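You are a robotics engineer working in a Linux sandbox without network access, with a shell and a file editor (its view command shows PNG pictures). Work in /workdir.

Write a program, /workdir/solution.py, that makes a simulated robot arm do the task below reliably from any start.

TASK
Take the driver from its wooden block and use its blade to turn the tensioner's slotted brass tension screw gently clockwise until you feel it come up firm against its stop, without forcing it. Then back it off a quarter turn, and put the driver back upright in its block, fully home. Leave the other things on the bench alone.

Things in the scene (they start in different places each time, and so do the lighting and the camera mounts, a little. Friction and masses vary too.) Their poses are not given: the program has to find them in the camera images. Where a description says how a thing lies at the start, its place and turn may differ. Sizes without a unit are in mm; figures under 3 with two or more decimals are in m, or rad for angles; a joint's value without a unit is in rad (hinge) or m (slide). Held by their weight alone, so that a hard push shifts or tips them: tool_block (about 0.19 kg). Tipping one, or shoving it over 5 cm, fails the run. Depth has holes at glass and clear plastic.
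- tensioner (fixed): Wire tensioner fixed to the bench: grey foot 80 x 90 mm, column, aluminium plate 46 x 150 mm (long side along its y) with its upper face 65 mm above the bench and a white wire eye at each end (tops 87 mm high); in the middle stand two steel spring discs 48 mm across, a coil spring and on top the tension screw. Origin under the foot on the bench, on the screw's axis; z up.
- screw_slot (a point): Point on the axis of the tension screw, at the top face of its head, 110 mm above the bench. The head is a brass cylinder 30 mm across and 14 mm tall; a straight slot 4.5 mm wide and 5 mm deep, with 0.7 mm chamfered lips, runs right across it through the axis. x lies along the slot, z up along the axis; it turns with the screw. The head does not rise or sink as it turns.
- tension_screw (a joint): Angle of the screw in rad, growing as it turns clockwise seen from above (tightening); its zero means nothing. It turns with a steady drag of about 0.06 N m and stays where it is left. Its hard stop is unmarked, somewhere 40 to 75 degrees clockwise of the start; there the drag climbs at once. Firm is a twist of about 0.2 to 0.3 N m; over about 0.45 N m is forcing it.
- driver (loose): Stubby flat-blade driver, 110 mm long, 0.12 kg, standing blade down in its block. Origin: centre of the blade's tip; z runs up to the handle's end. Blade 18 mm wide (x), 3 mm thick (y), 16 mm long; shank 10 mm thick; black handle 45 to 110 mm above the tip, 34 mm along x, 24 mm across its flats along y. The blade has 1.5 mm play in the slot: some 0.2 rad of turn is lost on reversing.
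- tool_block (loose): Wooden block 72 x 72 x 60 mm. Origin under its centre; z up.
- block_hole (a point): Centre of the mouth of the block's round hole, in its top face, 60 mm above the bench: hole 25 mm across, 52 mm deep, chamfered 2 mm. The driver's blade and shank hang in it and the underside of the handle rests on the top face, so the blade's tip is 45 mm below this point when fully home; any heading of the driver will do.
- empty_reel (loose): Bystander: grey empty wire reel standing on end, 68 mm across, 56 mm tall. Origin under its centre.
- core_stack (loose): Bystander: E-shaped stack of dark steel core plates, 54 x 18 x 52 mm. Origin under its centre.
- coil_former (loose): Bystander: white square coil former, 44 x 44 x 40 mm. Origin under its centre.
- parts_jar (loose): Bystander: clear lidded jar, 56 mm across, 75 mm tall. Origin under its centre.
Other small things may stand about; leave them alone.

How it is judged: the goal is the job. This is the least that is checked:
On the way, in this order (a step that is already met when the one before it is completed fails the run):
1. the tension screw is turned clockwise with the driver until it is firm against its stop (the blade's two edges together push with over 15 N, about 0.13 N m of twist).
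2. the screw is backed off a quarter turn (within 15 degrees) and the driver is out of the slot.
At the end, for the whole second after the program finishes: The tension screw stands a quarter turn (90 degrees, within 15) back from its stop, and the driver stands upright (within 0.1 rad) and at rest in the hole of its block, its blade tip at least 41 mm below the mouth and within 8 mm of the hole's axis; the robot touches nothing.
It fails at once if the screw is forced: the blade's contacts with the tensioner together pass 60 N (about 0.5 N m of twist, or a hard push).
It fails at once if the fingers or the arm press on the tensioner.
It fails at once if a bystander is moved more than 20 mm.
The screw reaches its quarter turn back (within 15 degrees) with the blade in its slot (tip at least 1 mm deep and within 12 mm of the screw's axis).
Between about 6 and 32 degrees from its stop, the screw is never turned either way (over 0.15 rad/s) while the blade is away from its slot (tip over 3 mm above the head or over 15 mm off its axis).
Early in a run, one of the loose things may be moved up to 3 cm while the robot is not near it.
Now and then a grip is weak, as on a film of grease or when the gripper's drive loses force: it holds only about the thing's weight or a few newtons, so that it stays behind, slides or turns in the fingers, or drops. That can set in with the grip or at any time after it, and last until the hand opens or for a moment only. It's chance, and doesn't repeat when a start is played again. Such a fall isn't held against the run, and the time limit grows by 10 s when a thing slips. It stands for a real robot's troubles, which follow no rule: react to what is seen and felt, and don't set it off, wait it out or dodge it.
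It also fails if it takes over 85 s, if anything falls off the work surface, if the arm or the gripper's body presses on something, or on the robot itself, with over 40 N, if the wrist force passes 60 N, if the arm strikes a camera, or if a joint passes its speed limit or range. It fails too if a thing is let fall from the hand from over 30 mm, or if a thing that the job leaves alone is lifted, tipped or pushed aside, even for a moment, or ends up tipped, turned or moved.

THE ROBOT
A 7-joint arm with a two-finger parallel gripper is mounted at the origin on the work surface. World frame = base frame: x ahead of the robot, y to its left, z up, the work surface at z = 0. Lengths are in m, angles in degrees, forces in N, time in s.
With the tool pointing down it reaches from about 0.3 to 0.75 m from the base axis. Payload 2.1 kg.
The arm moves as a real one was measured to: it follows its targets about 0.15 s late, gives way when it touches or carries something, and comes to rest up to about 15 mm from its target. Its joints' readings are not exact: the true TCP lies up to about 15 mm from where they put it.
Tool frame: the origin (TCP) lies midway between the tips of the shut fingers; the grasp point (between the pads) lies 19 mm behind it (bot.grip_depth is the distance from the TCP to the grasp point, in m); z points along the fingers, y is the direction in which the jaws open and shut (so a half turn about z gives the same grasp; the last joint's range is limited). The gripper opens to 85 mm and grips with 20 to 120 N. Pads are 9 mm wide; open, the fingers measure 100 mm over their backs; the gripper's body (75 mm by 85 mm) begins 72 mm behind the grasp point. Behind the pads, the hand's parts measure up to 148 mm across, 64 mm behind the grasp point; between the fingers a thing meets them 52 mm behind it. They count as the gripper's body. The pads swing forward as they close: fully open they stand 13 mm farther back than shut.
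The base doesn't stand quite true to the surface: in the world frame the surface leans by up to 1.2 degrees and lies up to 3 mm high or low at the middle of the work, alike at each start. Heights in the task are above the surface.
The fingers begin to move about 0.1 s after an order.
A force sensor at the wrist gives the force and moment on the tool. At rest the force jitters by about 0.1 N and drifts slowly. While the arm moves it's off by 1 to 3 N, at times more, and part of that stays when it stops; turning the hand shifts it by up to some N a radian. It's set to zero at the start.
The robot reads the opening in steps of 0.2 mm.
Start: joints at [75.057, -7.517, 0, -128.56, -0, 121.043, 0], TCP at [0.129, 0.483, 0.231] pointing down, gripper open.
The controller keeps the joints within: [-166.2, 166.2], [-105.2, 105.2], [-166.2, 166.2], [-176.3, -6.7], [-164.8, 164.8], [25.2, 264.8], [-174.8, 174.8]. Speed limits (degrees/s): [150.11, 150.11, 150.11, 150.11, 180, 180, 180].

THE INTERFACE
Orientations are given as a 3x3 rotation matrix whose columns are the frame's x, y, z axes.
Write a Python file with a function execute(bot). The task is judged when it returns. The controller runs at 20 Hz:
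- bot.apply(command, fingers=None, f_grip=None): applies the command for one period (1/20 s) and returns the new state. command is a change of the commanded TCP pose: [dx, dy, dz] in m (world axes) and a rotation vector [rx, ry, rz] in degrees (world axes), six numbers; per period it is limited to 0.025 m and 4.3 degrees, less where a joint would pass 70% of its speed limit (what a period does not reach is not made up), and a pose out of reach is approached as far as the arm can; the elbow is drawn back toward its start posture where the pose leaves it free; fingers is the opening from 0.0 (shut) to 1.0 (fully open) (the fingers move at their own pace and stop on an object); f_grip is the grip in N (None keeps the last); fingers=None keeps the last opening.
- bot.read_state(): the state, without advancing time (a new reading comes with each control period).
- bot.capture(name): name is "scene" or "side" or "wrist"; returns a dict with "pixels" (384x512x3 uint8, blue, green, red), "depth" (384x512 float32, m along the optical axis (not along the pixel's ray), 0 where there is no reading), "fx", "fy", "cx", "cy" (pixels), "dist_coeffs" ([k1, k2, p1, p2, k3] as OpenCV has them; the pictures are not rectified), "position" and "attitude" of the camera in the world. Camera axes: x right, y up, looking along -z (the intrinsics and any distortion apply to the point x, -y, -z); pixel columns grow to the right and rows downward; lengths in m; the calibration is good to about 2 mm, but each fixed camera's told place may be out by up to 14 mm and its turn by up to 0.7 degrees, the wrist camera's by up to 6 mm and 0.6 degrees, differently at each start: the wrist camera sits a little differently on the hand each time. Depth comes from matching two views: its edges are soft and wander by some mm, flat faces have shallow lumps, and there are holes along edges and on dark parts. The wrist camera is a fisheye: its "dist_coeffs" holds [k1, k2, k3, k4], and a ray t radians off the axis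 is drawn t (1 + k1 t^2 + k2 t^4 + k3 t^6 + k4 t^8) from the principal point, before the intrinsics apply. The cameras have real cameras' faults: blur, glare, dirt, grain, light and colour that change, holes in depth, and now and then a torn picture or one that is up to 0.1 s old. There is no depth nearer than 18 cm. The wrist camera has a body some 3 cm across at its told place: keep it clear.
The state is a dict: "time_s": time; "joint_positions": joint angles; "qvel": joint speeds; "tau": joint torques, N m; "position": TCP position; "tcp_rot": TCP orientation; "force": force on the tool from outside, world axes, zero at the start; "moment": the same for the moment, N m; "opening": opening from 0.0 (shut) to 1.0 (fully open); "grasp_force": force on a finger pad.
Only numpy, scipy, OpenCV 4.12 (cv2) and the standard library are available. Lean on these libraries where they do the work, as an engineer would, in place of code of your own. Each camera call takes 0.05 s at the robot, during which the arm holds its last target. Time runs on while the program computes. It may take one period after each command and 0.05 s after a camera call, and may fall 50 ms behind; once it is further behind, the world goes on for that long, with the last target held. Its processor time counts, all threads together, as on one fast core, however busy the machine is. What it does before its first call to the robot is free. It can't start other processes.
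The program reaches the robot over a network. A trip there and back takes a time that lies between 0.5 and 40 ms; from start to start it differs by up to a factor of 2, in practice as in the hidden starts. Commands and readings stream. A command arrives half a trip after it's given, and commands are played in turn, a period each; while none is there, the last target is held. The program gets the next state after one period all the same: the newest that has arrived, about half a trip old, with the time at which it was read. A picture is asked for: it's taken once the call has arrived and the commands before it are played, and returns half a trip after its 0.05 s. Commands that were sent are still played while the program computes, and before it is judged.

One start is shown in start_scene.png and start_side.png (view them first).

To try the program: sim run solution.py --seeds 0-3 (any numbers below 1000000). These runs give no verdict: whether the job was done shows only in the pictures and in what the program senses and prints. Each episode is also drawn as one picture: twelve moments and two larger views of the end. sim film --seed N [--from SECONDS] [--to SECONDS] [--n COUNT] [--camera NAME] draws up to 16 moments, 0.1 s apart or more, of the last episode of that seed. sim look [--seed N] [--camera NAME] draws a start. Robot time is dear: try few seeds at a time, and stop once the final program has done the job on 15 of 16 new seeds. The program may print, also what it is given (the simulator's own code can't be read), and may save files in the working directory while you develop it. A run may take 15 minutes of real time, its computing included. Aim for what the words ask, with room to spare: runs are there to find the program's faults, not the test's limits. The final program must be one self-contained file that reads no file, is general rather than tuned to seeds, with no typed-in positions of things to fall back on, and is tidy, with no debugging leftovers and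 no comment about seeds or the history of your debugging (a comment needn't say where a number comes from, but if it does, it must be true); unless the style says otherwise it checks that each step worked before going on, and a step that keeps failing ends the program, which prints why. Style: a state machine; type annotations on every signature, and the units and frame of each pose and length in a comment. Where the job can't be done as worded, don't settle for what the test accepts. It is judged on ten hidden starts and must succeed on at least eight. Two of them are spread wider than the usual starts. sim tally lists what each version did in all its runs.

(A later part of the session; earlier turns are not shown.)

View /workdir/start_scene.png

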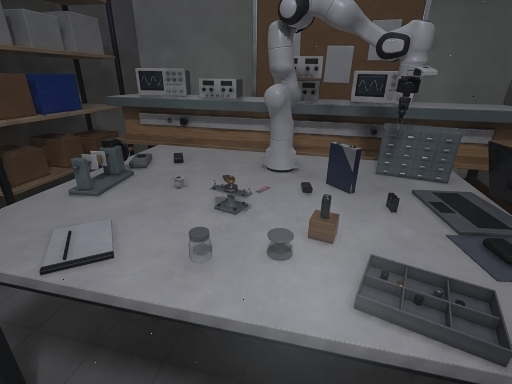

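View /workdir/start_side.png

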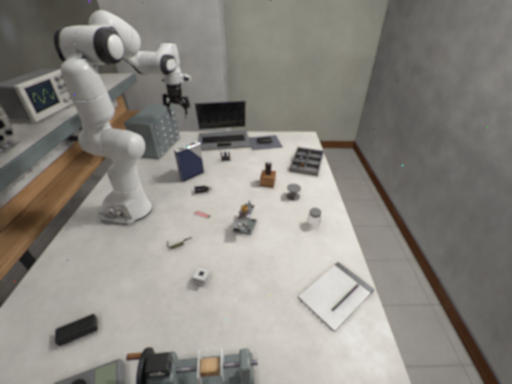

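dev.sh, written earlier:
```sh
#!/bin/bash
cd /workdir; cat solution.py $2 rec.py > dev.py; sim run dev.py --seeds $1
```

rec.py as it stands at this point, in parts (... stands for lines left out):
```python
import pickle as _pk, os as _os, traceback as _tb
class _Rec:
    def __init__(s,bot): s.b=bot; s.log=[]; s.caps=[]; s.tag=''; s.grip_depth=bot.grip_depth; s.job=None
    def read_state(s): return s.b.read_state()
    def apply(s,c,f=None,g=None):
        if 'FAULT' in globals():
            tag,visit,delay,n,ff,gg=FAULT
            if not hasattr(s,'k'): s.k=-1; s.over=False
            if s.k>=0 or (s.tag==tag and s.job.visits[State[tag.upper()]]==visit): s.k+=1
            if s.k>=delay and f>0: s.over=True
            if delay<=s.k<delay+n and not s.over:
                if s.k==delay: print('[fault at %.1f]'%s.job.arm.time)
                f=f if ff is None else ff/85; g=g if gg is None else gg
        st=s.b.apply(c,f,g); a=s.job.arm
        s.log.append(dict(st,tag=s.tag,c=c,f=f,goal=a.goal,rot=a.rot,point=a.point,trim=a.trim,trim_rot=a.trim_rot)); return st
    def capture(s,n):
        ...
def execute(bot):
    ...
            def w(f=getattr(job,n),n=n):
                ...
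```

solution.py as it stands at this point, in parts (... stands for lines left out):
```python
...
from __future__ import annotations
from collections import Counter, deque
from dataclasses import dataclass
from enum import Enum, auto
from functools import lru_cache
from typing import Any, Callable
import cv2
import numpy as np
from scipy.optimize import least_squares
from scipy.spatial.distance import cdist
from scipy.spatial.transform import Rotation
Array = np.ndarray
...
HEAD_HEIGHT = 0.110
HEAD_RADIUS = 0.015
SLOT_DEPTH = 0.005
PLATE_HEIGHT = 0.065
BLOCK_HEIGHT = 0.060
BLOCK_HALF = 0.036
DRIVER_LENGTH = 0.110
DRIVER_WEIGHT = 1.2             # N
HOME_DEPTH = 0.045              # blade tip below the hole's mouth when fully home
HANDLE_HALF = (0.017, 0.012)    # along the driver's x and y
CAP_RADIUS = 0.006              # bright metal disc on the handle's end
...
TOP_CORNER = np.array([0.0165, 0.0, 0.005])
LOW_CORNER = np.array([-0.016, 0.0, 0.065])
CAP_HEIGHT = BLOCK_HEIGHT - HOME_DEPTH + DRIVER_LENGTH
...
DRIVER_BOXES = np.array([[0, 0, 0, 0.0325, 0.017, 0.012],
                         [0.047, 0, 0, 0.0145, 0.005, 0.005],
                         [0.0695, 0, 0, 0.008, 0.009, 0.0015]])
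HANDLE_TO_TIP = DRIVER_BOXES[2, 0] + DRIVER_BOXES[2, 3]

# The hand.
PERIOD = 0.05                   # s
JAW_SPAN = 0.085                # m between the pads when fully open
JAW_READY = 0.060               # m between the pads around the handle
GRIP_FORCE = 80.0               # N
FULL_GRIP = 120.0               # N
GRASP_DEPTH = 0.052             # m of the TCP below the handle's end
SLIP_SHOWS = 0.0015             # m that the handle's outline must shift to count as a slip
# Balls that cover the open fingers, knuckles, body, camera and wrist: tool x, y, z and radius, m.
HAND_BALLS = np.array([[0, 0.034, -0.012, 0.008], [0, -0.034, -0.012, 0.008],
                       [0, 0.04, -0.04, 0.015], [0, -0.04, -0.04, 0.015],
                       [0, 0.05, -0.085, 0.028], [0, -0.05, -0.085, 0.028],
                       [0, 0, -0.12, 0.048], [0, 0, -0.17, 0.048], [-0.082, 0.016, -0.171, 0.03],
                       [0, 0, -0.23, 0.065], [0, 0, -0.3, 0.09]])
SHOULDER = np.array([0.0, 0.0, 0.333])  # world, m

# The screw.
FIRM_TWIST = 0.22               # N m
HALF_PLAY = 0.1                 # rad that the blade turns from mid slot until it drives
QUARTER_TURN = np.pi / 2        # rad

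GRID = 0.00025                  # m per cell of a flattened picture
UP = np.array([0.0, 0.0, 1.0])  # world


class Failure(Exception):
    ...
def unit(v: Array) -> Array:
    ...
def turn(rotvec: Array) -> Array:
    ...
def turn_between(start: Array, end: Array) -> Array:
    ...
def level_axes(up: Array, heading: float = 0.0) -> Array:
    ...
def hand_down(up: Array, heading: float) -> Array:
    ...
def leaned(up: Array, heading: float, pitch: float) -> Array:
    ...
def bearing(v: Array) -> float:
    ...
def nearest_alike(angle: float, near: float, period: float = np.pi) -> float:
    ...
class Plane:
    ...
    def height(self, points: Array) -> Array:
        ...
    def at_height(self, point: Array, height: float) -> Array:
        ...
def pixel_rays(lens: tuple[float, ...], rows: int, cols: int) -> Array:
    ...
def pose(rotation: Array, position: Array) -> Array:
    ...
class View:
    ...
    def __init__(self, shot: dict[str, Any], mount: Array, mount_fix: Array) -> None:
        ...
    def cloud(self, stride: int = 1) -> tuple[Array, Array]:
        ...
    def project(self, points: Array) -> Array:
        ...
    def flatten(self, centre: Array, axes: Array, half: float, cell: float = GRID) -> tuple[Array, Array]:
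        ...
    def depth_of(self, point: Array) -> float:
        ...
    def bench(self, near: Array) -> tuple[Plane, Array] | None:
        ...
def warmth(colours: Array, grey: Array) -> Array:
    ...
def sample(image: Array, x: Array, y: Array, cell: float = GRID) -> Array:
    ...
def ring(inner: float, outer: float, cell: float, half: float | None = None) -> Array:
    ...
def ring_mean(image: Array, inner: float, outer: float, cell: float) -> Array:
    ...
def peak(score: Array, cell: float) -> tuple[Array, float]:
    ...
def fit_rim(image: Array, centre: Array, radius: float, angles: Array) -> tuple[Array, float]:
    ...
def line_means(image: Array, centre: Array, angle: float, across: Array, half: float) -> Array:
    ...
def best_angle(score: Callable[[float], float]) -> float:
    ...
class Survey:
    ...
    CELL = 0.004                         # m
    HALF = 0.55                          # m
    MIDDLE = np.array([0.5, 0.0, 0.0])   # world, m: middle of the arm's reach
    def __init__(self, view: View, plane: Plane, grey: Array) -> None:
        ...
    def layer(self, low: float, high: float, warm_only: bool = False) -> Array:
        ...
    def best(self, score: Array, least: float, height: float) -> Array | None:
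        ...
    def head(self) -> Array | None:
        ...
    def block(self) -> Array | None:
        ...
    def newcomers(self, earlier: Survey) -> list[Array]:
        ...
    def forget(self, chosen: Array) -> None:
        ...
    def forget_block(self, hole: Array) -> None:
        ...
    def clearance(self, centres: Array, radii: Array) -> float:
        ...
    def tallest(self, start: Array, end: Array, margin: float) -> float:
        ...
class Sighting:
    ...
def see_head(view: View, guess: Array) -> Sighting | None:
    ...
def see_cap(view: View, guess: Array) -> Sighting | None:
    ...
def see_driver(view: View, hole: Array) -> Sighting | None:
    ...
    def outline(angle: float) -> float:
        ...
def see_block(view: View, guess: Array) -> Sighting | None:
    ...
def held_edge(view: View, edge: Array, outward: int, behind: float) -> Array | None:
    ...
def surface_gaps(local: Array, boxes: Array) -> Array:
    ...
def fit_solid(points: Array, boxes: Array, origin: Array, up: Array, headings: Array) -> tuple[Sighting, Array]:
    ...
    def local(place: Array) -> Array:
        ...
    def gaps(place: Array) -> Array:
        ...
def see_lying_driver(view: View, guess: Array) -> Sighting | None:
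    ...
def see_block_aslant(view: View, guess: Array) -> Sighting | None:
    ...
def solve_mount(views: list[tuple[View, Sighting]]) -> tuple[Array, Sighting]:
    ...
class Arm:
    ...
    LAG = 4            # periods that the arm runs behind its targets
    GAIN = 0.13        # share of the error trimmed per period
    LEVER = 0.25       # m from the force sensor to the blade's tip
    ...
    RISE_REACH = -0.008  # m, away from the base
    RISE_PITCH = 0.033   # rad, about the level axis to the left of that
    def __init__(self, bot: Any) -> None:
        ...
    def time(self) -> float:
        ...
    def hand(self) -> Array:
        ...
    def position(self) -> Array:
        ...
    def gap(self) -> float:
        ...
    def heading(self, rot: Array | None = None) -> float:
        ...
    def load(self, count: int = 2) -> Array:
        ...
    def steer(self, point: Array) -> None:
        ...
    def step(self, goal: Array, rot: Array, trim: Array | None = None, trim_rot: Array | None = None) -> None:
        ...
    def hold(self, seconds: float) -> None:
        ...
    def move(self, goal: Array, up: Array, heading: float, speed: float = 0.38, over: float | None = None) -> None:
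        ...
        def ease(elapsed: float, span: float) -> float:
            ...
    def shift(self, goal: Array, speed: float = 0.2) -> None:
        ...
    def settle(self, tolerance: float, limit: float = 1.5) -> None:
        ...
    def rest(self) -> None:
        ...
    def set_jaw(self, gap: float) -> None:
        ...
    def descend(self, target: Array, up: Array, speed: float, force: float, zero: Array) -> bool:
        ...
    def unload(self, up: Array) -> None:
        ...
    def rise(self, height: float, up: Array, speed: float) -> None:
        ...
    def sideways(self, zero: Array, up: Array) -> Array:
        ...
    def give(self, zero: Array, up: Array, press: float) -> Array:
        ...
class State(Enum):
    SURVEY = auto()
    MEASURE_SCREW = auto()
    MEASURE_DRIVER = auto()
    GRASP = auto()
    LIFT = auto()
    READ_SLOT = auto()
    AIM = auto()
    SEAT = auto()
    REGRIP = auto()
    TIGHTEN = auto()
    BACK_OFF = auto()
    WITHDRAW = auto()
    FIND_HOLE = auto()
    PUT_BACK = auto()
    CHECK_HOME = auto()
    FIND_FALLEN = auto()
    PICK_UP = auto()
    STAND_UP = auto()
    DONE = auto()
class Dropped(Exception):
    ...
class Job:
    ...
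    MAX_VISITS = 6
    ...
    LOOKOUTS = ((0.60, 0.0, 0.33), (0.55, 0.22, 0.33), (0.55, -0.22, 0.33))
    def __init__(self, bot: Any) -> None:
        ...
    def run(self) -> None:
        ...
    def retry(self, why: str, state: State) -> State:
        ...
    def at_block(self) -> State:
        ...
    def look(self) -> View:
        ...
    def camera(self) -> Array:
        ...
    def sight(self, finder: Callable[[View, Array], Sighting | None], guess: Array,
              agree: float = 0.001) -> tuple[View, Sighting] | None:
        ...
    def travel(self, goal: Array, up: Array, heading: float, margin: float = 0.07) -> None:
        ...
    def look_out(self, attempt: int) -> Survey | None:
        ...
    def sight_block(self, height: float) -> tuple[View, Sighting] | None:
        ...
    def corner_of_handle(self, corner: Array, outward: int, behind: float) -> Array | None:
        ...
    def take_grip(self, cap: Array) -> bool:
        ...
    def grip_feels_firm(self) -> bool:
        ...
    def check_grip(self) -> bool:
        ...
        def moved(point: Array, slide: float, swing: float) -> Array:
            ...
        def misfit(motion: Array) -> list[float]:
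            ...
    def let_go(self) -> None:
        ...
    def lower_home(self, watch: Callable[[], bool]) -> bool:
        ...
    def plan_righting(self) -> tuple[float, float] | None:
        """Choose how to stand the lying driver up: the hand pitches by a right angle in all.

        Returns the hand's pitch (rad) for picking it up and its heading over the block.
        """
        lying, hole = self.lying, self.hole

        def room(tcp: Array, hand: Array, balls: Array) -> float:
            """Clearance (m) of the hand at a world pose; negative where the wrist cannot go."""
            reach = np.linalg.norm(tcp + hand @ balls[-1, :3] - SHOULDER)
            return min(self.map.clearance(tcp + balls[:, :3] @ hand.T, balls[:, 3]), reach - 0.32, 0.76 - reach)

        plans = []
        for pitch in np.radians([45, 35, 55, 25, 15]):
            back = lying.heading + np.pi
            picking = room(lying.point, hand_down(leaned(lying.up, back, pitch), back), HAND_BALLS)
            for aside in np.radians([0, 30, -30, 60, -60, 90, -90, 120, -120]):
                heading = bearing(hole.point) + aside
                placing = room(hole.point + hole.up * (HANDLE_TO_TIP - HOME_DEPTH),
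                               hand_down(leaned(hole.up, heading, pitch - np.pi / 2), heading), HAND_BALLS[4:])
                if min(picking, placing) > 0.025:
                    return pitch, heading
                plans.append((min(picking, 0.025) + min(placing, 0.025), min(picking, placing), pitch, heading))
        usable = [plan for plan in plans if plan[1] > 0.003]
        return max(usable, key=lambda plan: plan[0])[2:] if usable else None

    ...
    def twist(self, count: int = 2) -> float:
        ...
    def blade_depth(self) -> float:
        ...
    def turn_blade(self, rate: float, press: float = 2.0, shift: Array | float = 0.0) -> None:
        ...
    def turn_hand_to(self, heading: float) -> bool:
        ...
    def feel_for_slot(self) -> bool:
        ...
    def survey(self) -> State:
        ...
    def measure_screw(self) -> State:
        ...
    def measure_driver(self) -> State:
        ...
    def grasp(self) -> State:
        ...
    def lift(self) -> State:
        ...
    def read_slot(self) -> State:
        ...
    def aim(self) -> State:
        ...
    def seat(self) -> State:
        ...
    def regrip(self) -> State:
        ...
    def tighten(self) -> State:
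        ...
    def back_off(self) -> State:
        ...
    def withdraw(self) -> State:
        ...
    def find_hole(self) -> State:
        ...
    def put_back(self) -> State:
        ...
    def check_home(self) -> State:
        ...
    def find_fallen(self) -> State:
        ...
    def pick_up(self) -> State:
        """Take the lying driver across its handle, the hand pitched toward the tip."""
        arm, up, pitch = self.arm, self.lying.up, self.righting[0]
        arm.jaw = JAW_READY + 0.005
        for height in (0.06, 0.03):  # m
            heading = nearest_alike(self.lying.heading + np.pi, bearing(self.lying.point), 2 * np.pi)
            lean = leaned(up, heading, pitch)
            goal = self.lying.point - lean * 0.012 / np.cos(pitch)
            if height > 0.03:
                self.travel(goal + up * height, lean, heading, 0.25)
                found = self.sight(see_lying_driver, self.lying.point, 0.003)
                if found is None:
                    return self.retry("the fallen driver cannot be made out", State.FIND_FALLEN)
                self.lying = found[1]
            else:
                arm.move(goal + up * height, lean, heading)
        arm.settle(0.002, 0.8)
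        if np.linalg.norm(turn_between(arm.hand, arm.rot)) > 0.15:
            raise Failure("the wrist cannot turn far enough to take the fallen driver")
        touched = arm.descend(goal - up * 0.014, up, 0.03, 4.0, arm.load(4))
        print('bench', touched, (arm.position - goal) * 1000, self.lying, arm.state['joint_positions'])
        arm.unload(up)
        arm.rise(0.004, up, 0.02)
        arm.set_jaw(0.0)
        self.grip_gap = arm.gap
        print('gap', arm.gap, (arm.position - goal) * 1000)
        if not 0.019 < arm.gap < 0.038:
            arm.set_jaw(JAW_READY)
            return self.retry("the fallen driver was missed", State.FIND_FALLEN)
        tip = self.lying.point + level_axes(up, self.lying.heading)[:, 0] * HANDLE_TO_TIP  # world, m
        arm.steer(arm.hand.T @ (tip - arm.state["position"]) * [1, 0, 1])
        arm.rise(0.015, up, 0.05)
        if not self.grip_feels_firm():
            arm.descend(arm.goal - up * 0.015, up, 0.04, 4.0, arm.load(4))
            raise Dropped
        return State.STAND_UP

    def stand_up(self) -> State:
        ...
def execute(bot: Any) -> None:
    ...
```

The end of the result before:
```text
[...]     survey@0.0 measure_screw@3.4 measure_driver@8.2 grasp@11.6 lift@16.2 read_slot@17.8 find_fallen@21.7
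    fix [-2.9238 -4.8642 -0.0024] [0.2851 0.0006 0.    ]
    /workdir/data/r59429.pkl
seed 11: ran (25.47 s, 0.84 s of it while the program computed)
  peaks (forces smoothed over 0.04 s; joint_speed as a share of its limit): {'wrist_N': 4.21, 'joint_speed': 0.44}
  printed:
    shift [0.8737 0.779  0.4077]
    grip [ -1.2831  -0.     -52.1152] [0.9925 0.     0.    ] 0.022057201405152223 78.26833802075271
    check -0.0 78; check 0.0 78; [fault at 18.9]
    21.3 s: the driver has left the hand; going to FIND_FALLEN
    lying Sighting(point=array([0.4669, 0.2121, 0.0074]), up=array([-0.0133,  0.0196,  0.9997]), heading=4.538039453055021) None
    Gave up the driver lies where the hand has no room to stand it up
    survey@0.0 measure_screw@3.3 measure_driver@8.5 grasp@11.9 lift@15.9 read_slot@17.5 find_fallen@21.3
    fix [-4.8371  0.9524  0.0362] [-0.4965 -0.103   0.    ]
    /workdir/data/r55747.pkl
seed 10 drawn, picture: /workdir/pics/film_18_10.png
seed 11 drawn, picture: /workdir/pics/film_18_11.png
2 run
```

```bash
cd /workdir; cat > t5.py <<'E'
from solution import *
import pickle,sys,time
np.set_printoptions(precision=3,suppress=True,linewidth=170)
T=[]
for f in sys.argv[1:]:
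    caps,log=pickle.load(open(f,'rb'))
    V=lambda c:View(c,c['mount'],c['fix'])
    S=lambda v:Survey(v,*v.bench(np.array([.6,0,0])))
    m0=S(V(caps[0]));m0.forget_block(m0.block());v=V(caps[-1]);m=S(v);L=see_lying_driver(v,m.newcomers(m0)[0]);B=m.block()
    local = (m.points - L.point) @ level_axes(L.up, L.heading)
    m.forget((np.abs(local[:, 0] - 0.0225) < 0.065) & (np.abs(local[:, 1]) < 0.025) & (m.heights < 0.04))
    def room(tcp,hand,balls): return np.array([m.clearance((tcp+hand@b[:3])[None],b[3:]) for b in balls]),round(np.linalg.norm(tcp + hand @ balls[-1, :3] - SHOULDER),2)
    for p in np.radians([45,25,15]):
        print('pick',room(L.point,hand_down(leaned(L.up,L.heading+np.pi,p),L.heading+np.pi),HAND_BALLS))
        for a in np.radians([0,60,-60]):
            h=bearing(B)+a;print('   place',room(B+L.up*.0325,hand_down(leaned(L.up,h,p-np.pi/2),h),HAND_BALLS[4:]))
    T.append((255*(caps[-1]['pixels']/255.)**.6).astype('u1'))
cv2.imwrite('a.png',cv2.resize(np.hstack(T),None,fx=1.7,fy=1.7))
E
python3 t5.py data/r59429.pkl data/r55747.pkl
```

View /workdir/a.png

```text
pick (array([ 0.002,  0.008, -0.003,  0.007, -0.009,  0.015, -0.045, -0.006,  0.055,  0.037,  0.072]), np.float64(0.66))
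   place (array([0.072, 0.076, 0.08 , 0.127, 0.113, 0.168, 0.201]), np.float64(0.33))
   place (array([0.069, 0.072, 0.079, 0.126, 0.088, 0.153, 0.182]), np.float64(0.47))
   place (array([0.076, 0.074, 0.079, 0.126, 0.142, 0.167, 0.135]), np.float64(0.47))
pick (array([ 0.004,  0.009,  0.001,  0.007,  0.009,  0.02 , -0.022,  0.013,  0.087,  0.051,  0.086]), np.float64(0.61))
   place (array([0.057, 0.065, 0.061, 0.108, 0.048, 0.111, 0.125]), np.float64(0.29))
   place (array([0.054, 0.057, 0.062, 0.081, 0.029, 0.095, 0.123]), np.float64(0.48))
   place (array([0.064, 0.059, 0.061, 0.108, 0.125, 0.149, 0.111]), np.float64(0.48))
pick (array([ 0.005,  0.01 ,  0.003,  0.007,  0.013,  0.023, -0.003,  0.029,  0.095,  0.064,  0.08 ]), np.float64(0.58))
   place (array([0.048, 0.059, 0.052, 0.083, 0.019, 0.075, 0.085]), np.float64(0.3))
   place (array([0.046, 0.048, 0.048, 0.054, 0.003, 0.066, 0.095]), np.float64(0.5))
   place (array([0.058, 0.051, 0.052, 0.099, 0.117, 0.14 , 0.069]), np.float64(0.5))
pick (array([ 0.055, -0.002,  0.06 , -0.003,  0.073, -0.022,  0.013,  0.041,  0.081,  0.064,  0.099]), np.float64(0.7))
   place (array([0.069, 0.072, 0.08 , 0.128, 0.129, 0.17 , 0.214]), np.float64(0.3))
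   place (array([0.07 , 0.071, 0.075, 0.121, 0.133, 0.161, 0.204]), np.float64(0.44))
   place (array([0.074, 0.076, 0.079, 0.126, 0.138, 0.158, 0.156]), np.float64(0.44))
pick (array([ 0.056,  0.   ,  0.062, -0.005,  0.072, -0.021,  0.011,  0.037,  0.093,  0.07 ,  0.11 ]), np.float64(0.62))
   place (array([0.053, 0.057, 0.064, 0.111, 0.074, 0.133, 0.15 ]), np.float64(0.26))
   place (array([0.058, 0.055, 0.055, 0.1  , 0.111, 0.14 , 0.131]), np.float64(0.45))
   place (array([0.058, 0.066, 0.061, 0.107, 0.121, 0.148, 0.094]), np.float64(0.46))
pick (array([ 0.057,  0.001,  0.064, -0.006,  0.074, -0.014,  0.012,  0.039,  0.103,  0.072,  0.112]), np.float64(0.57))
   place (array([0.046, 0.049, 0.055, 0.103, 0.051, 0.102, 0.117]), np.float64(0.28))
   place (array([0.051, 0.047, 0.045, 0.091, 0.096, 0.11 , 0.091]), np.float64(0.47))
   place (array([0.05 , 0.059, 0.051, 0.098, 0.112, 0.124, 0.049]), np.float64(0.47))
```

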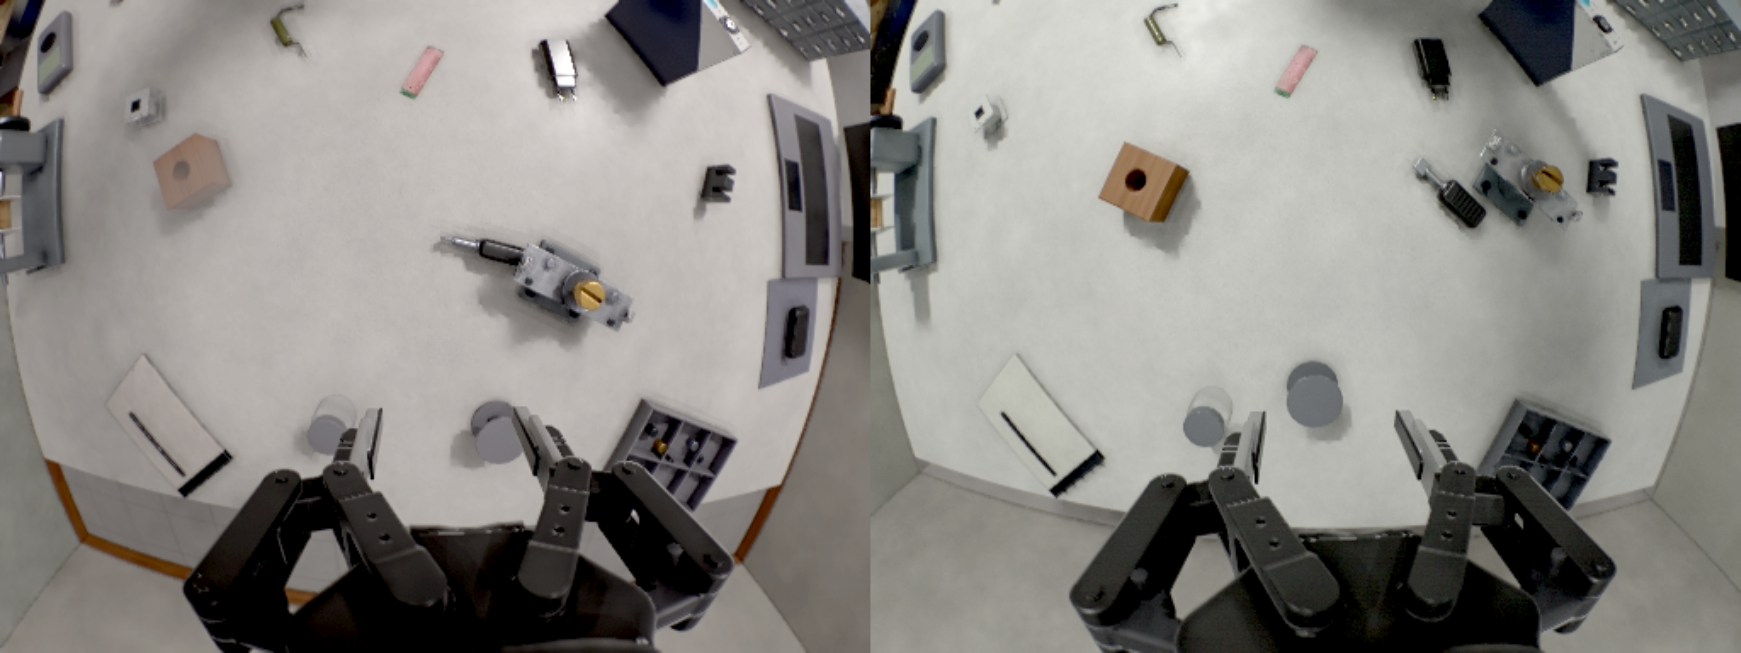

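```bash
cd /workdir; python3 - <<'E'
exec(open('ed.py').read())
between("        def room(","        plans = []",'''        def room(tcp: Array, hand: Array, balls: Array) -> float:
            """Clearance (m) of hand and wrist at a world pose; negative where the arm cannot go."""
            centres = tcp + balls[:, :3] @ hand.T
            # The wrist joint lies beside the tool's axis, on the side of the elbow.
            forearm = ELBOW - centres[-1]
            wrist = centres[-1] + WRIST_OFFSET * unit(forearm - hand[:, 2] * (forearm @ hand[:, 2]))
            reach = np.linalg.norm(wrist - SHOULDER)
            return min(self.map.clearance(np.vstack([centres, wrist]), np.append(balls[:, 3], WRIST_RADIUS)),
                       wrist[2] - WRIST_RADIUS, reach - 0.25, 0.71 - reach)

''')
rep("SHOULDER = np.array([0.0, 0.0, 0.333])  # world, m\n","""SHOULDER = np.array([0.0, 0.0, 0.333])  # world, m
ELBOW = np.array([0.1, 0.0, 0.6])       # world, m: roughly where it stays
WRIST_OFFSET = 0.088                    # m from the tool's axis to the wrist joint
WRIST_RADIUS = 0.08                     # m
""")
rep("[0, 0.034, -0.012, 0.008], [0, -0.034, -0.012, 0.008]","[0, 0.03, -0.012, 0.007], [0, -0.03, -0.012, 0.007]")
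rep("[0, 0.04, -0.04, 0.015], [0, -0.04, -0.04, 0.015]","[0, 0.035, -0.04, 0.012], [0, -0.035, -0.04, 0.012]")
rep("[0, 0.05, -0.085, 0.028], [0, -0.05, -0.085, 0.028]","[0, 0.052, -0.085, 0.022], [0, -0.052, -0.085, 0.022]")
rep("[0, 0, -0.3, 0.09]","[0, 0, -0.298, 0.07]")
rep("JAW_READY = 0.060 ","JAW_READY = 0.054 ")
rep("        arm.jaw = JAW_READY + 0.005\n","")
save()
r=open('rec.py').read()
r=r.replace("if s.k>=0 or (s.tag==tag and s.job.visits[State[tag.upper()]]==visit): s.k+=1","""j=s.job; mid=delay is None
            if mid: delay=0
            if s.k>=0 or (s.tag==tag and j.visits[State[tag.upper()]]==visit and (not mid or abs(np.linalg.norm(j.arm.position[:2]-j.hole.point[:2])-np.linalg.norm(j.arm.position[:2]-j.head.point[:2]))<.1)): s.k+=1""")
open('rec.py','w').write(r)
E
echo "FAULT=('read_slot',1,None,8,40,None)" > f.py; ./dev.sh 10-11 f.py
```

```text
seed 10: stopped at 85.00 s: out of time (85.0 s, 0.84 s of it while the program computed)
  peaks (forces smoothed over 0.04 s; joint_speed as a share of its limit): {'wrist_N': 9.83, 'joint_speed': 0.67}
  printed:
    shift [0.0741 1.8242 0.2933]
    grip [ -0.4727  -0.     -51.4791] [1.2522 0.     0.    ] 0.022057201405152223 78.27648549235164
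    check -0.0 78; check 0.1 78; [fault at 19.4]
    21.7 s: the driver has left the hand; going to FIND_FALLEN
    lying Sighting(point=array([0.5109, 0.0412, 0.0178]), up=array([-0.0137,  0.0197,  0.9997]), heading=4.699414704007031) [15.     -4.8545]
    bench True [-1.151  -0.1608 -4.8966] Sighting(point=array([0.5084, 0.0489, 0.0188]), up=array([-0.0158,  0.009 ,  0.9998]), heading=4.72009615214243) [  15.1682   19.8926   -4.7047 -132.38    -27.6509  147.1306  -55.8315]
    gap 0.021561533957845432 [-0.0245  0.5559 -0.5183]
    aslant [ 4.1611  3.196  -2.8637] [  41.9356  -73.1031 -111.0146 -161.7731  -23.0541  207.468   -72.8901]
    home [ 1.735  -1.6635] 1.7937168714225769
    home [6.5639 0.0423] 1.8436049295330867
    home [-1.8156 -0.2214] 2.2616748410916214
    home [-0.9468  3.1002] 1.638221146467861
    home [ 2.7599 -4.3627] 2.1725887057270947
    home [ 9.1877 -0.8615] 1.782615545853136
    home [-7.9875 -0.0466] 46.615030136659904
    shift [0.954  0.8498 0.4504]
    grip [ -1.5521  -0.     -52.8754] [0.6822 0.     0.    ] 0.022057201405152223 78.26884515208803
    check -0.0 78; check 0.0 78; check -0.0 78; slot [61.8269 62.5336] [-0.0805  1.0183 -0.1151]
    check -0.1 78; seat [0.0013 0.6908 5.0899] [-1.1978  0.1012  4.5823  0.0082  0.2904 -0.0001]
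    check -0.0 79; stop 0.2517409088036517 -60.210855415755944 [ 0.6198  0.2223  1.9182 -0.1465  0.0746  0.2445]
    check 0.3 79; survey@0.0 measure_screw@3.3 measure_driver@8.3 grasp@11.8 lift@16.3 read_slot@17.9 find_fallen@21.7 pick_up@23.8 stand_up@31.0 measure_driver@58.5 grasp@62.6 lift@67.1 read_slot@68.8 aim@71.8 seat@74.6 tighten@76.6 back_off@83.1
    fix [-2.8964 -4.867  -0.0022] [ 0.2847 -0.0003  0.    ]
    /workdir/data/r95736.pkl
seed 11: ran (67.03 s, 1.92 s of it while the program computed)
  peaks (forces smoothed over 0.04 s; joint_speed as a share of its limit): {'wrist_N': 7.82, 'joint_speed': 0.73}
  printed:
    shift [0.8494 0.7412 0.3905]
    grip [ -1.2822  -0.     -52.0825] [0.927 0.    0.   ] 0.022057201405152223 78.26814282936539
    check -0.0 78; check 0.0 78; [fault at 18.9]
    21.3 s: the driver has left the hand; going to FIND_FALLEN
    lying Sighting(point=array([0.507 , 0.1757, 0.0087]), up=array([-0.0133,  0.0195,  0.9997]), heading=3.6350962479581796) [ 35.     -22.9638]
    bench True [-2.0187 -0.8373  2.4046] Sighting(point=array([0.5041, 0.1801, 0.0126]), up=array([-0.0205,  0.0165,  0.9997]), heading=3.648161666494894) [ 22.2734  44.575   -0.238  -88.3989  -4.7234  98.9438  -5.2293]
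    gap 0.03097921545667447 [ 0.6663 -2.8696  5.3756]
    aslant [-3.9378  5.5863 -1.3507] [ -80.3766  -20.8311   52.0176 -172.2545  -23.6942  217.1398   28.5288]
    home [-0.1266 -1.3686] 27.743160104521632
    43.0 s: the block cannot be made out; going to SURVEY
    46.2 s: the screw and the block are not both in sight; going to SURVEY
    50.4 s: the block cannot be made out; going to SURVEY
    55.0 s: the block cannot be made out; going to SURVEY
    61.4 s: the block cannot be made out; going to SURVEY
    65.2 s: the block cannot be made out; going to SURVEY
    Gave up SURVEY keeps failing: the block cannot be made out
    survey@0.0 measure_screw@3.3 measure_driver@8.5 grasp@11.9 lift@15.9 read_slot@17.5 find_fallen@21.3 pick_up@23.6 stand_up@30.5 measure_driver@40.5 survey@43.0 survey@46.2 measure_driver@48.7 survey@50.4 measure_driver@52.6 survey@55.0 measure_driver@57.9 survey@61.4 measure_driver@63.5
    fix [-4.8519  0.9464  0.0376] [-0.5067 -0.109   0.    ]
    /workdir/data/r10988.pkl
seed 10 drawn, picture: /workdir/pics/film_20_10.png
seed 11 drawn, picture: /workdir/pics/film_20_11.png
2 run
```

```bash
cd /workdir; sim film --seed 11 --from 26 --to 43 --n 16 --camera scene; python3 plot.py data/r10988.pkl 23 43; cp a.png b.png; python3 - <<'E'
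import pickle,numpy as np,cv2
rows=[]
for f in('95736','10988'):
    caps,log=pickle.load(open('data/r%s.pkl'%f,'rb'));T=[]
    ks=[[i for i,c in enumerate(caps) if c['tag']==t][0] for t in('pick_up','stand_up')];ks.append([i for i,c in enumerate(caps) if c['tag']=='measure_driver' and i>ks[-1]][0])
    for k in ks: T+=[(255*(caps[k]['pixels']/255.)**.7).astype('u1')]
    rows.append(np.hstack(T))
cv2.imwrite('a.png',cv2.resize(np.vstack(rows),None,fx=1.3,fy=1.3))
E
```

View /workdir/a.png

View /workdir/b.png

```text
picture: /workdir/pics/part_0_11.png
```

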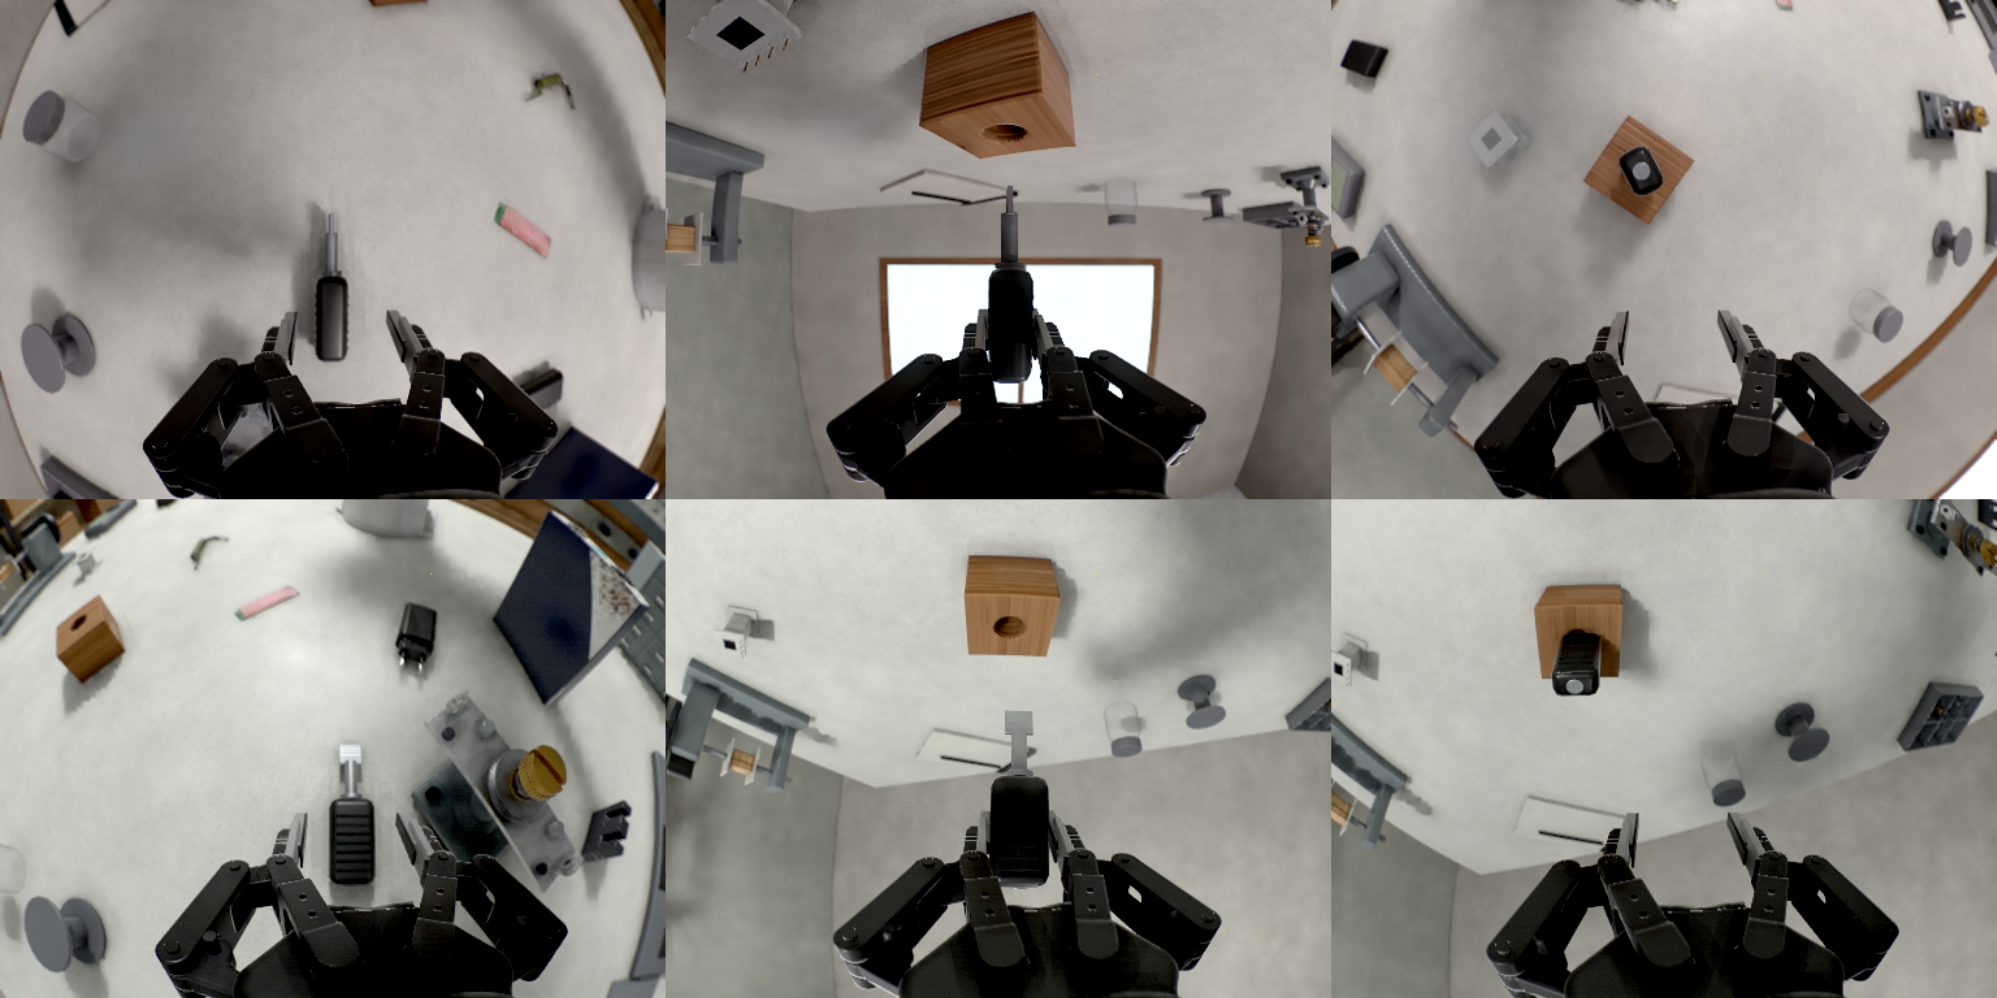

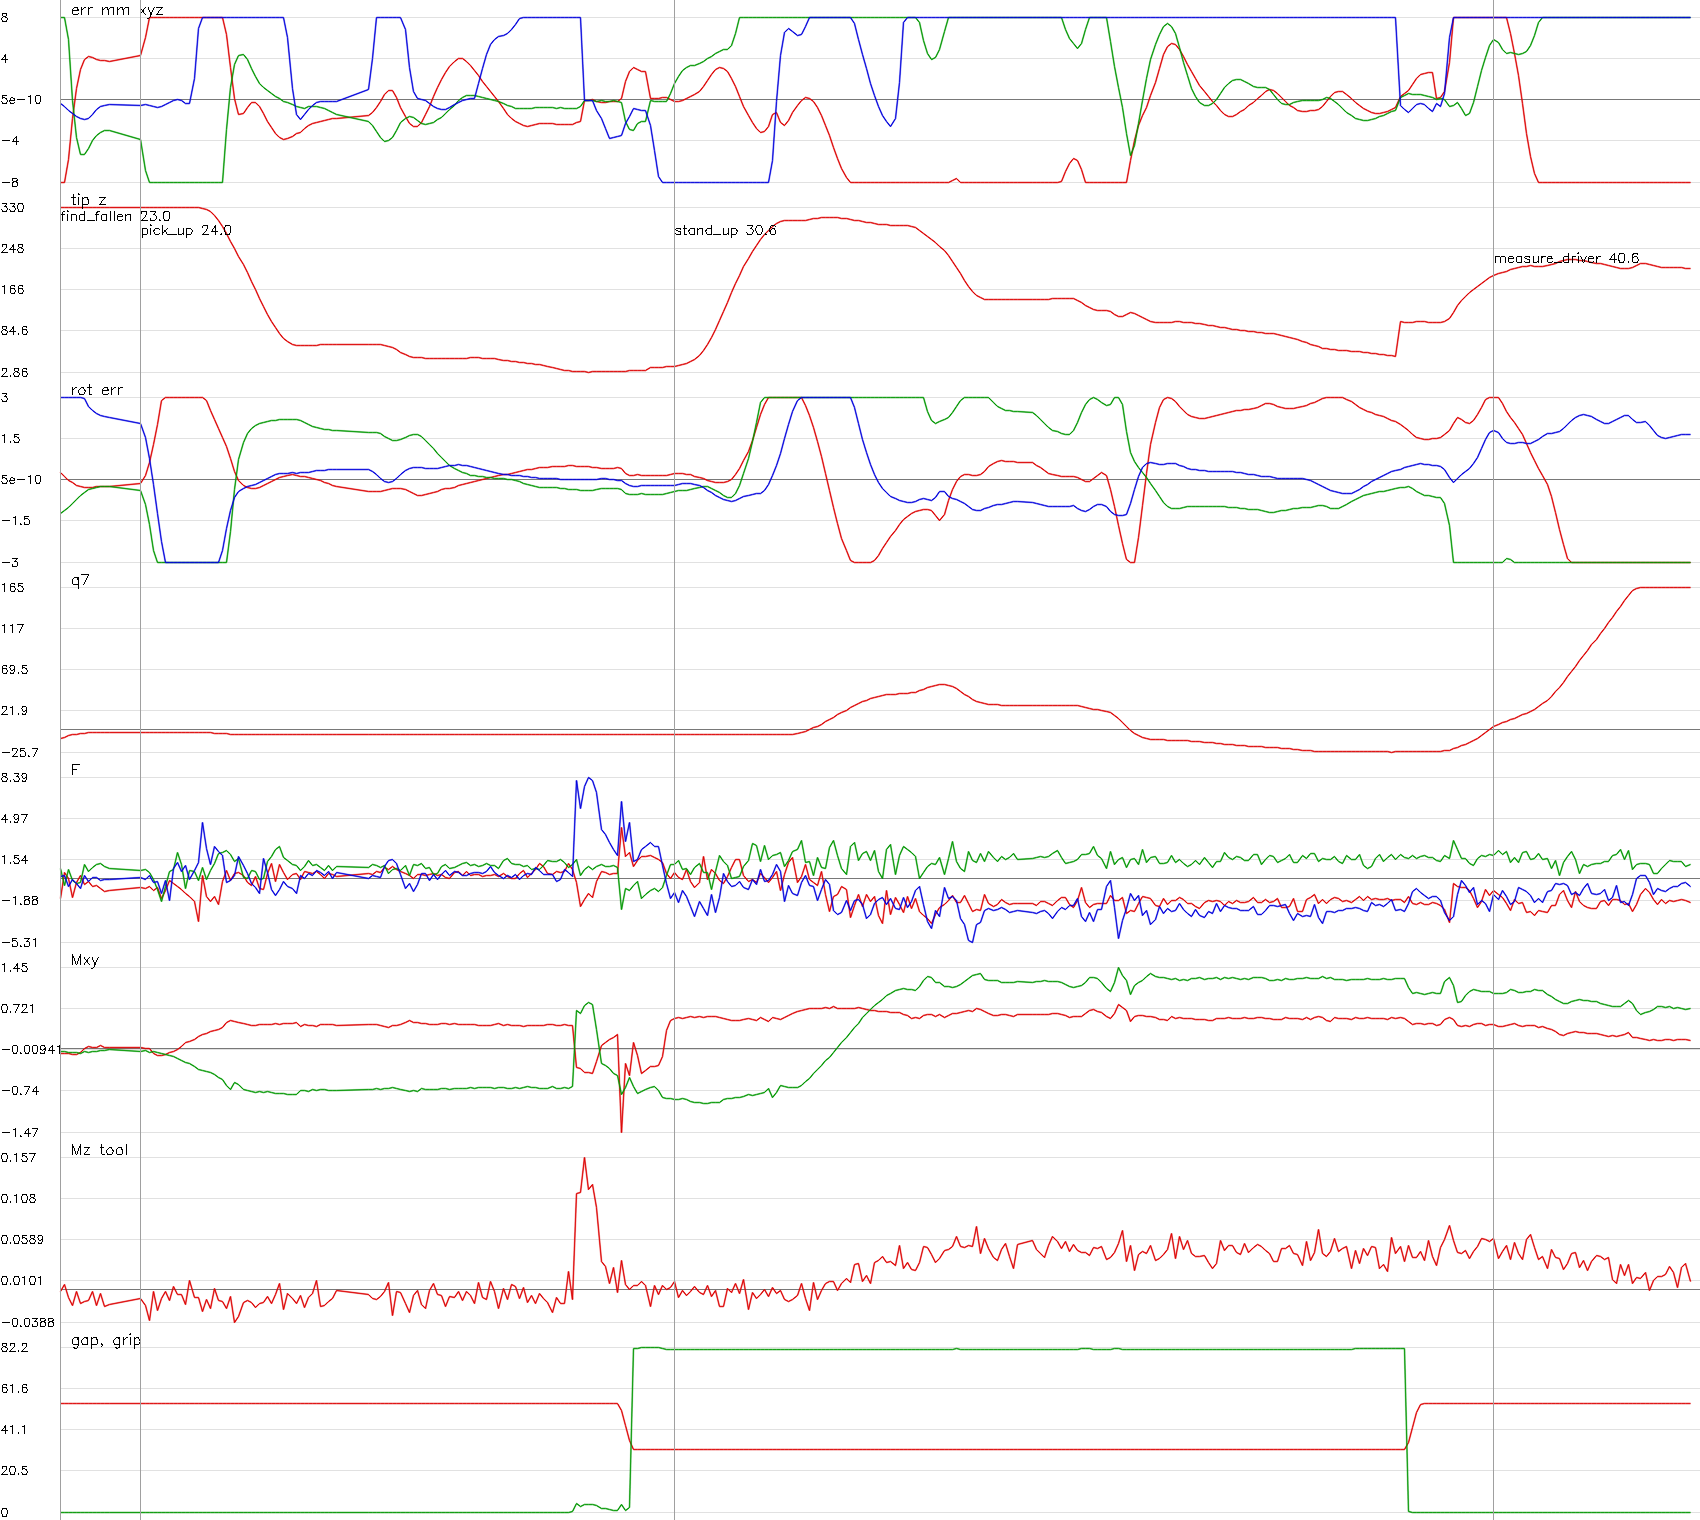

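```bash
cd /workdir; cat > t6.py <<'E'
from solution import *
import pickle,sys,time
np.set_printoptions(precision=1,suppress=True,linewidth=170)
rows=[]
for f in sys.argv[1:]:
    caps,log=pickle.load(open(f,'rb'))
    c=[c for c in caps if c['tag']=='stand_up'][0];v=View(c,c['mount'],c['fix']);s=[s for s in log if s['tag']=='stand_up'][0]
    tip=v.tcp+v.hand@s['point'];B=see_block_aslant(v,c['ctx']['hole']);A=level_axes(B.up,bearing(v.hand[:,0]))
    P=(v.cloud()[0]-B.point)@A*1000;t=(tip-B.point)@A*1000;print(s['point']*1000,t,B.up*1000)
    P=P[(abs(P[:,0])<90)&(abs(P[:,1])<90)]
    T=[]
    for a,b in((0,2),(1,2),(0,1)):
        im=np.full((600,600,3),255,'u1');Q=P if b==2 else P[P[:,2]>-50]
        for p in Q: cv2.circle(im,(int(300+3*p[a]),int(360-3*p[b])),1,(0,0,0) if p[2]<5 else(255,0,0),-1)
        cv2.circle(im,(int(300+3*t[a]),int(360-3*t[b])),5,(0,0,255),2);cv2.circle(im,(300,360),5,(0,200,0),2);T.append(im)
    rows.append(np.hstack(T))
cv2.imwrite('a.png',np.vstack(rows))
E
python3 t6.py data/r95736.pkl data/r10988.pkl
cat > kin.py <<'E'
import numpy as np,pickle
from scipy.spatial.transform import Rotation as Rot
DH=[(0,.333,0),(0,0,-90),(0,.316,90),(.0825,0,90),(-.0825,.384,-90),(0,0,90),(.088,0.298,90)]
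q0=np.radians([75.057,-7.517,0,-128.56,0,121.043,0])
def fk(q):
    T=np.eye(4);Z=[];O=[]
    for (a,d,al),t in zip(DH,q):
        al=np.radians(al);ca,sa,c,s=np.cos(al),np.sin(al),np.cos(t),np.sin(t)
        T=T@np.array([[c,-s,0,a],[s*ca,c*ca,-sa,-d*sa],[s*sa,c*sa,ca,d*ca],[0,0,0,1]]);Z.append(T[:3,2]);O.append(T[:3,3])
    Z=np.array(Z);O=np.array(O);return T,np.vstack([np.cross(Z,T[:3,3]-O).T,Z.T]),O
def ik(q,p,R,k,W):
    for i in range(2):
        T,J,_=fk(q);e=np.r_[p-T[:3,3],Rot.from_matrix(R@T[:3,:3].T).as_rotvec()];Jp=J.T@np.linalg.inv(J@J.T+1e-5*np.eye(6))
        q=q+Jp@e+(np.eye(7)-Jp@J)@(k*W*(q0-q))*(i==0)
    return q
if __name__=='__main__':
  np.set_printoptions(precision=0,suppress=True,linewidth=170)
  for f in('95736','10988'):
    log=pickle.load(open('data/r%s.pkl'%f,'rb'))[1]
    for k,W in((0,1),(.02,1),(.05,1),(.1,1),(.03,np.eye(7)[2]),(.1,np.eye(7)[2]),(.3,np.eye(7)[2])):
        q=q0.copy();E=[]
        for s in log:
            if s['time_s']>36:break
            q=ik(q,s['position'],s['tcp_rot'],k,W);E.append(np.degrees(q)-s['joint_positions'])
        print(f,k,np.ndim(W),np.abs(E)[:350].max(0),np.abs(E).max(0))
E
python3 kin.py
```

View /workdir/a.png

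```text
[-75.5  -0.    7.8] [-12.5   2.   34.1] [ -6.1  10.6 999.9]
[-60.1  -0.   33.1] [-7.7  1.3 85. ] [  -4.6    7.7 1000. ]
95736 0 0 [48.  8. 47.  1. 20.  3. 13.] [48. 19. 47.  6. 40. 12. 38.]
95736 0.02 0 [44.  6. 44.  0. 15.  2. 11.] [46. 12. 45.  4. 36.  8. 30.]
95736 0.05 0 [48.  5. 47.  0. 15.  2. 11.] [51.  8. 50.  5. 38.  9. 31.]
95736 0.1 0 [51.  5. 51.  0. 14.  2. 10.] [55.  7. 54.  4. 37.  9. 29.]
95736 0.03 1 [3. 0. 4. 0. 1. 0. 1.] [7. 2. 7. 0. 6. 1. 6.]
95736 0.1 1 [14.  1. 14.  0.  4.  0.  2.] [14. 14. 14.  1. 39.  2. 37.]
95736 0.3 1 [24.  1. 25.  0.  6.  0.  4.] [24. 45. 25.  7. 80. 17. 88.]
10988 0 0 [49.  5. 49.  0. 14.  1. 10.] [133.  34. 148.  12. 130.  77.  85.]
10988 0.02 0 [45.  4. 44.  0. 12.  1.  9.] [135.  40. 150.  13. 130.  81.  80.]
10988 0.05 0 [46.  4. 45.  0. 12.  1. 10.] [136.  46. 153.  12. 129.  85.  75.]
10988 0.1 0 [47.  3. 46.  0. 13.  1. 10.] [136.  47. 153.  11. 129.  86.  74.]
10988 0.03 1 [3. 0. 4. 0. 1. 0. 0.] [ 9.  5.  7.  3. 14.  3. 14.]
10988 0.1 1 [14.  1. 14.  0.  3.  0.  2.] [54. 10. 49.  1. 20.  2. 21.]
10988 0.3 1 [24.  1. 25.  0.  5.  0.  4.] [77. 11. 72.  3. 31.  3. 31.]
```

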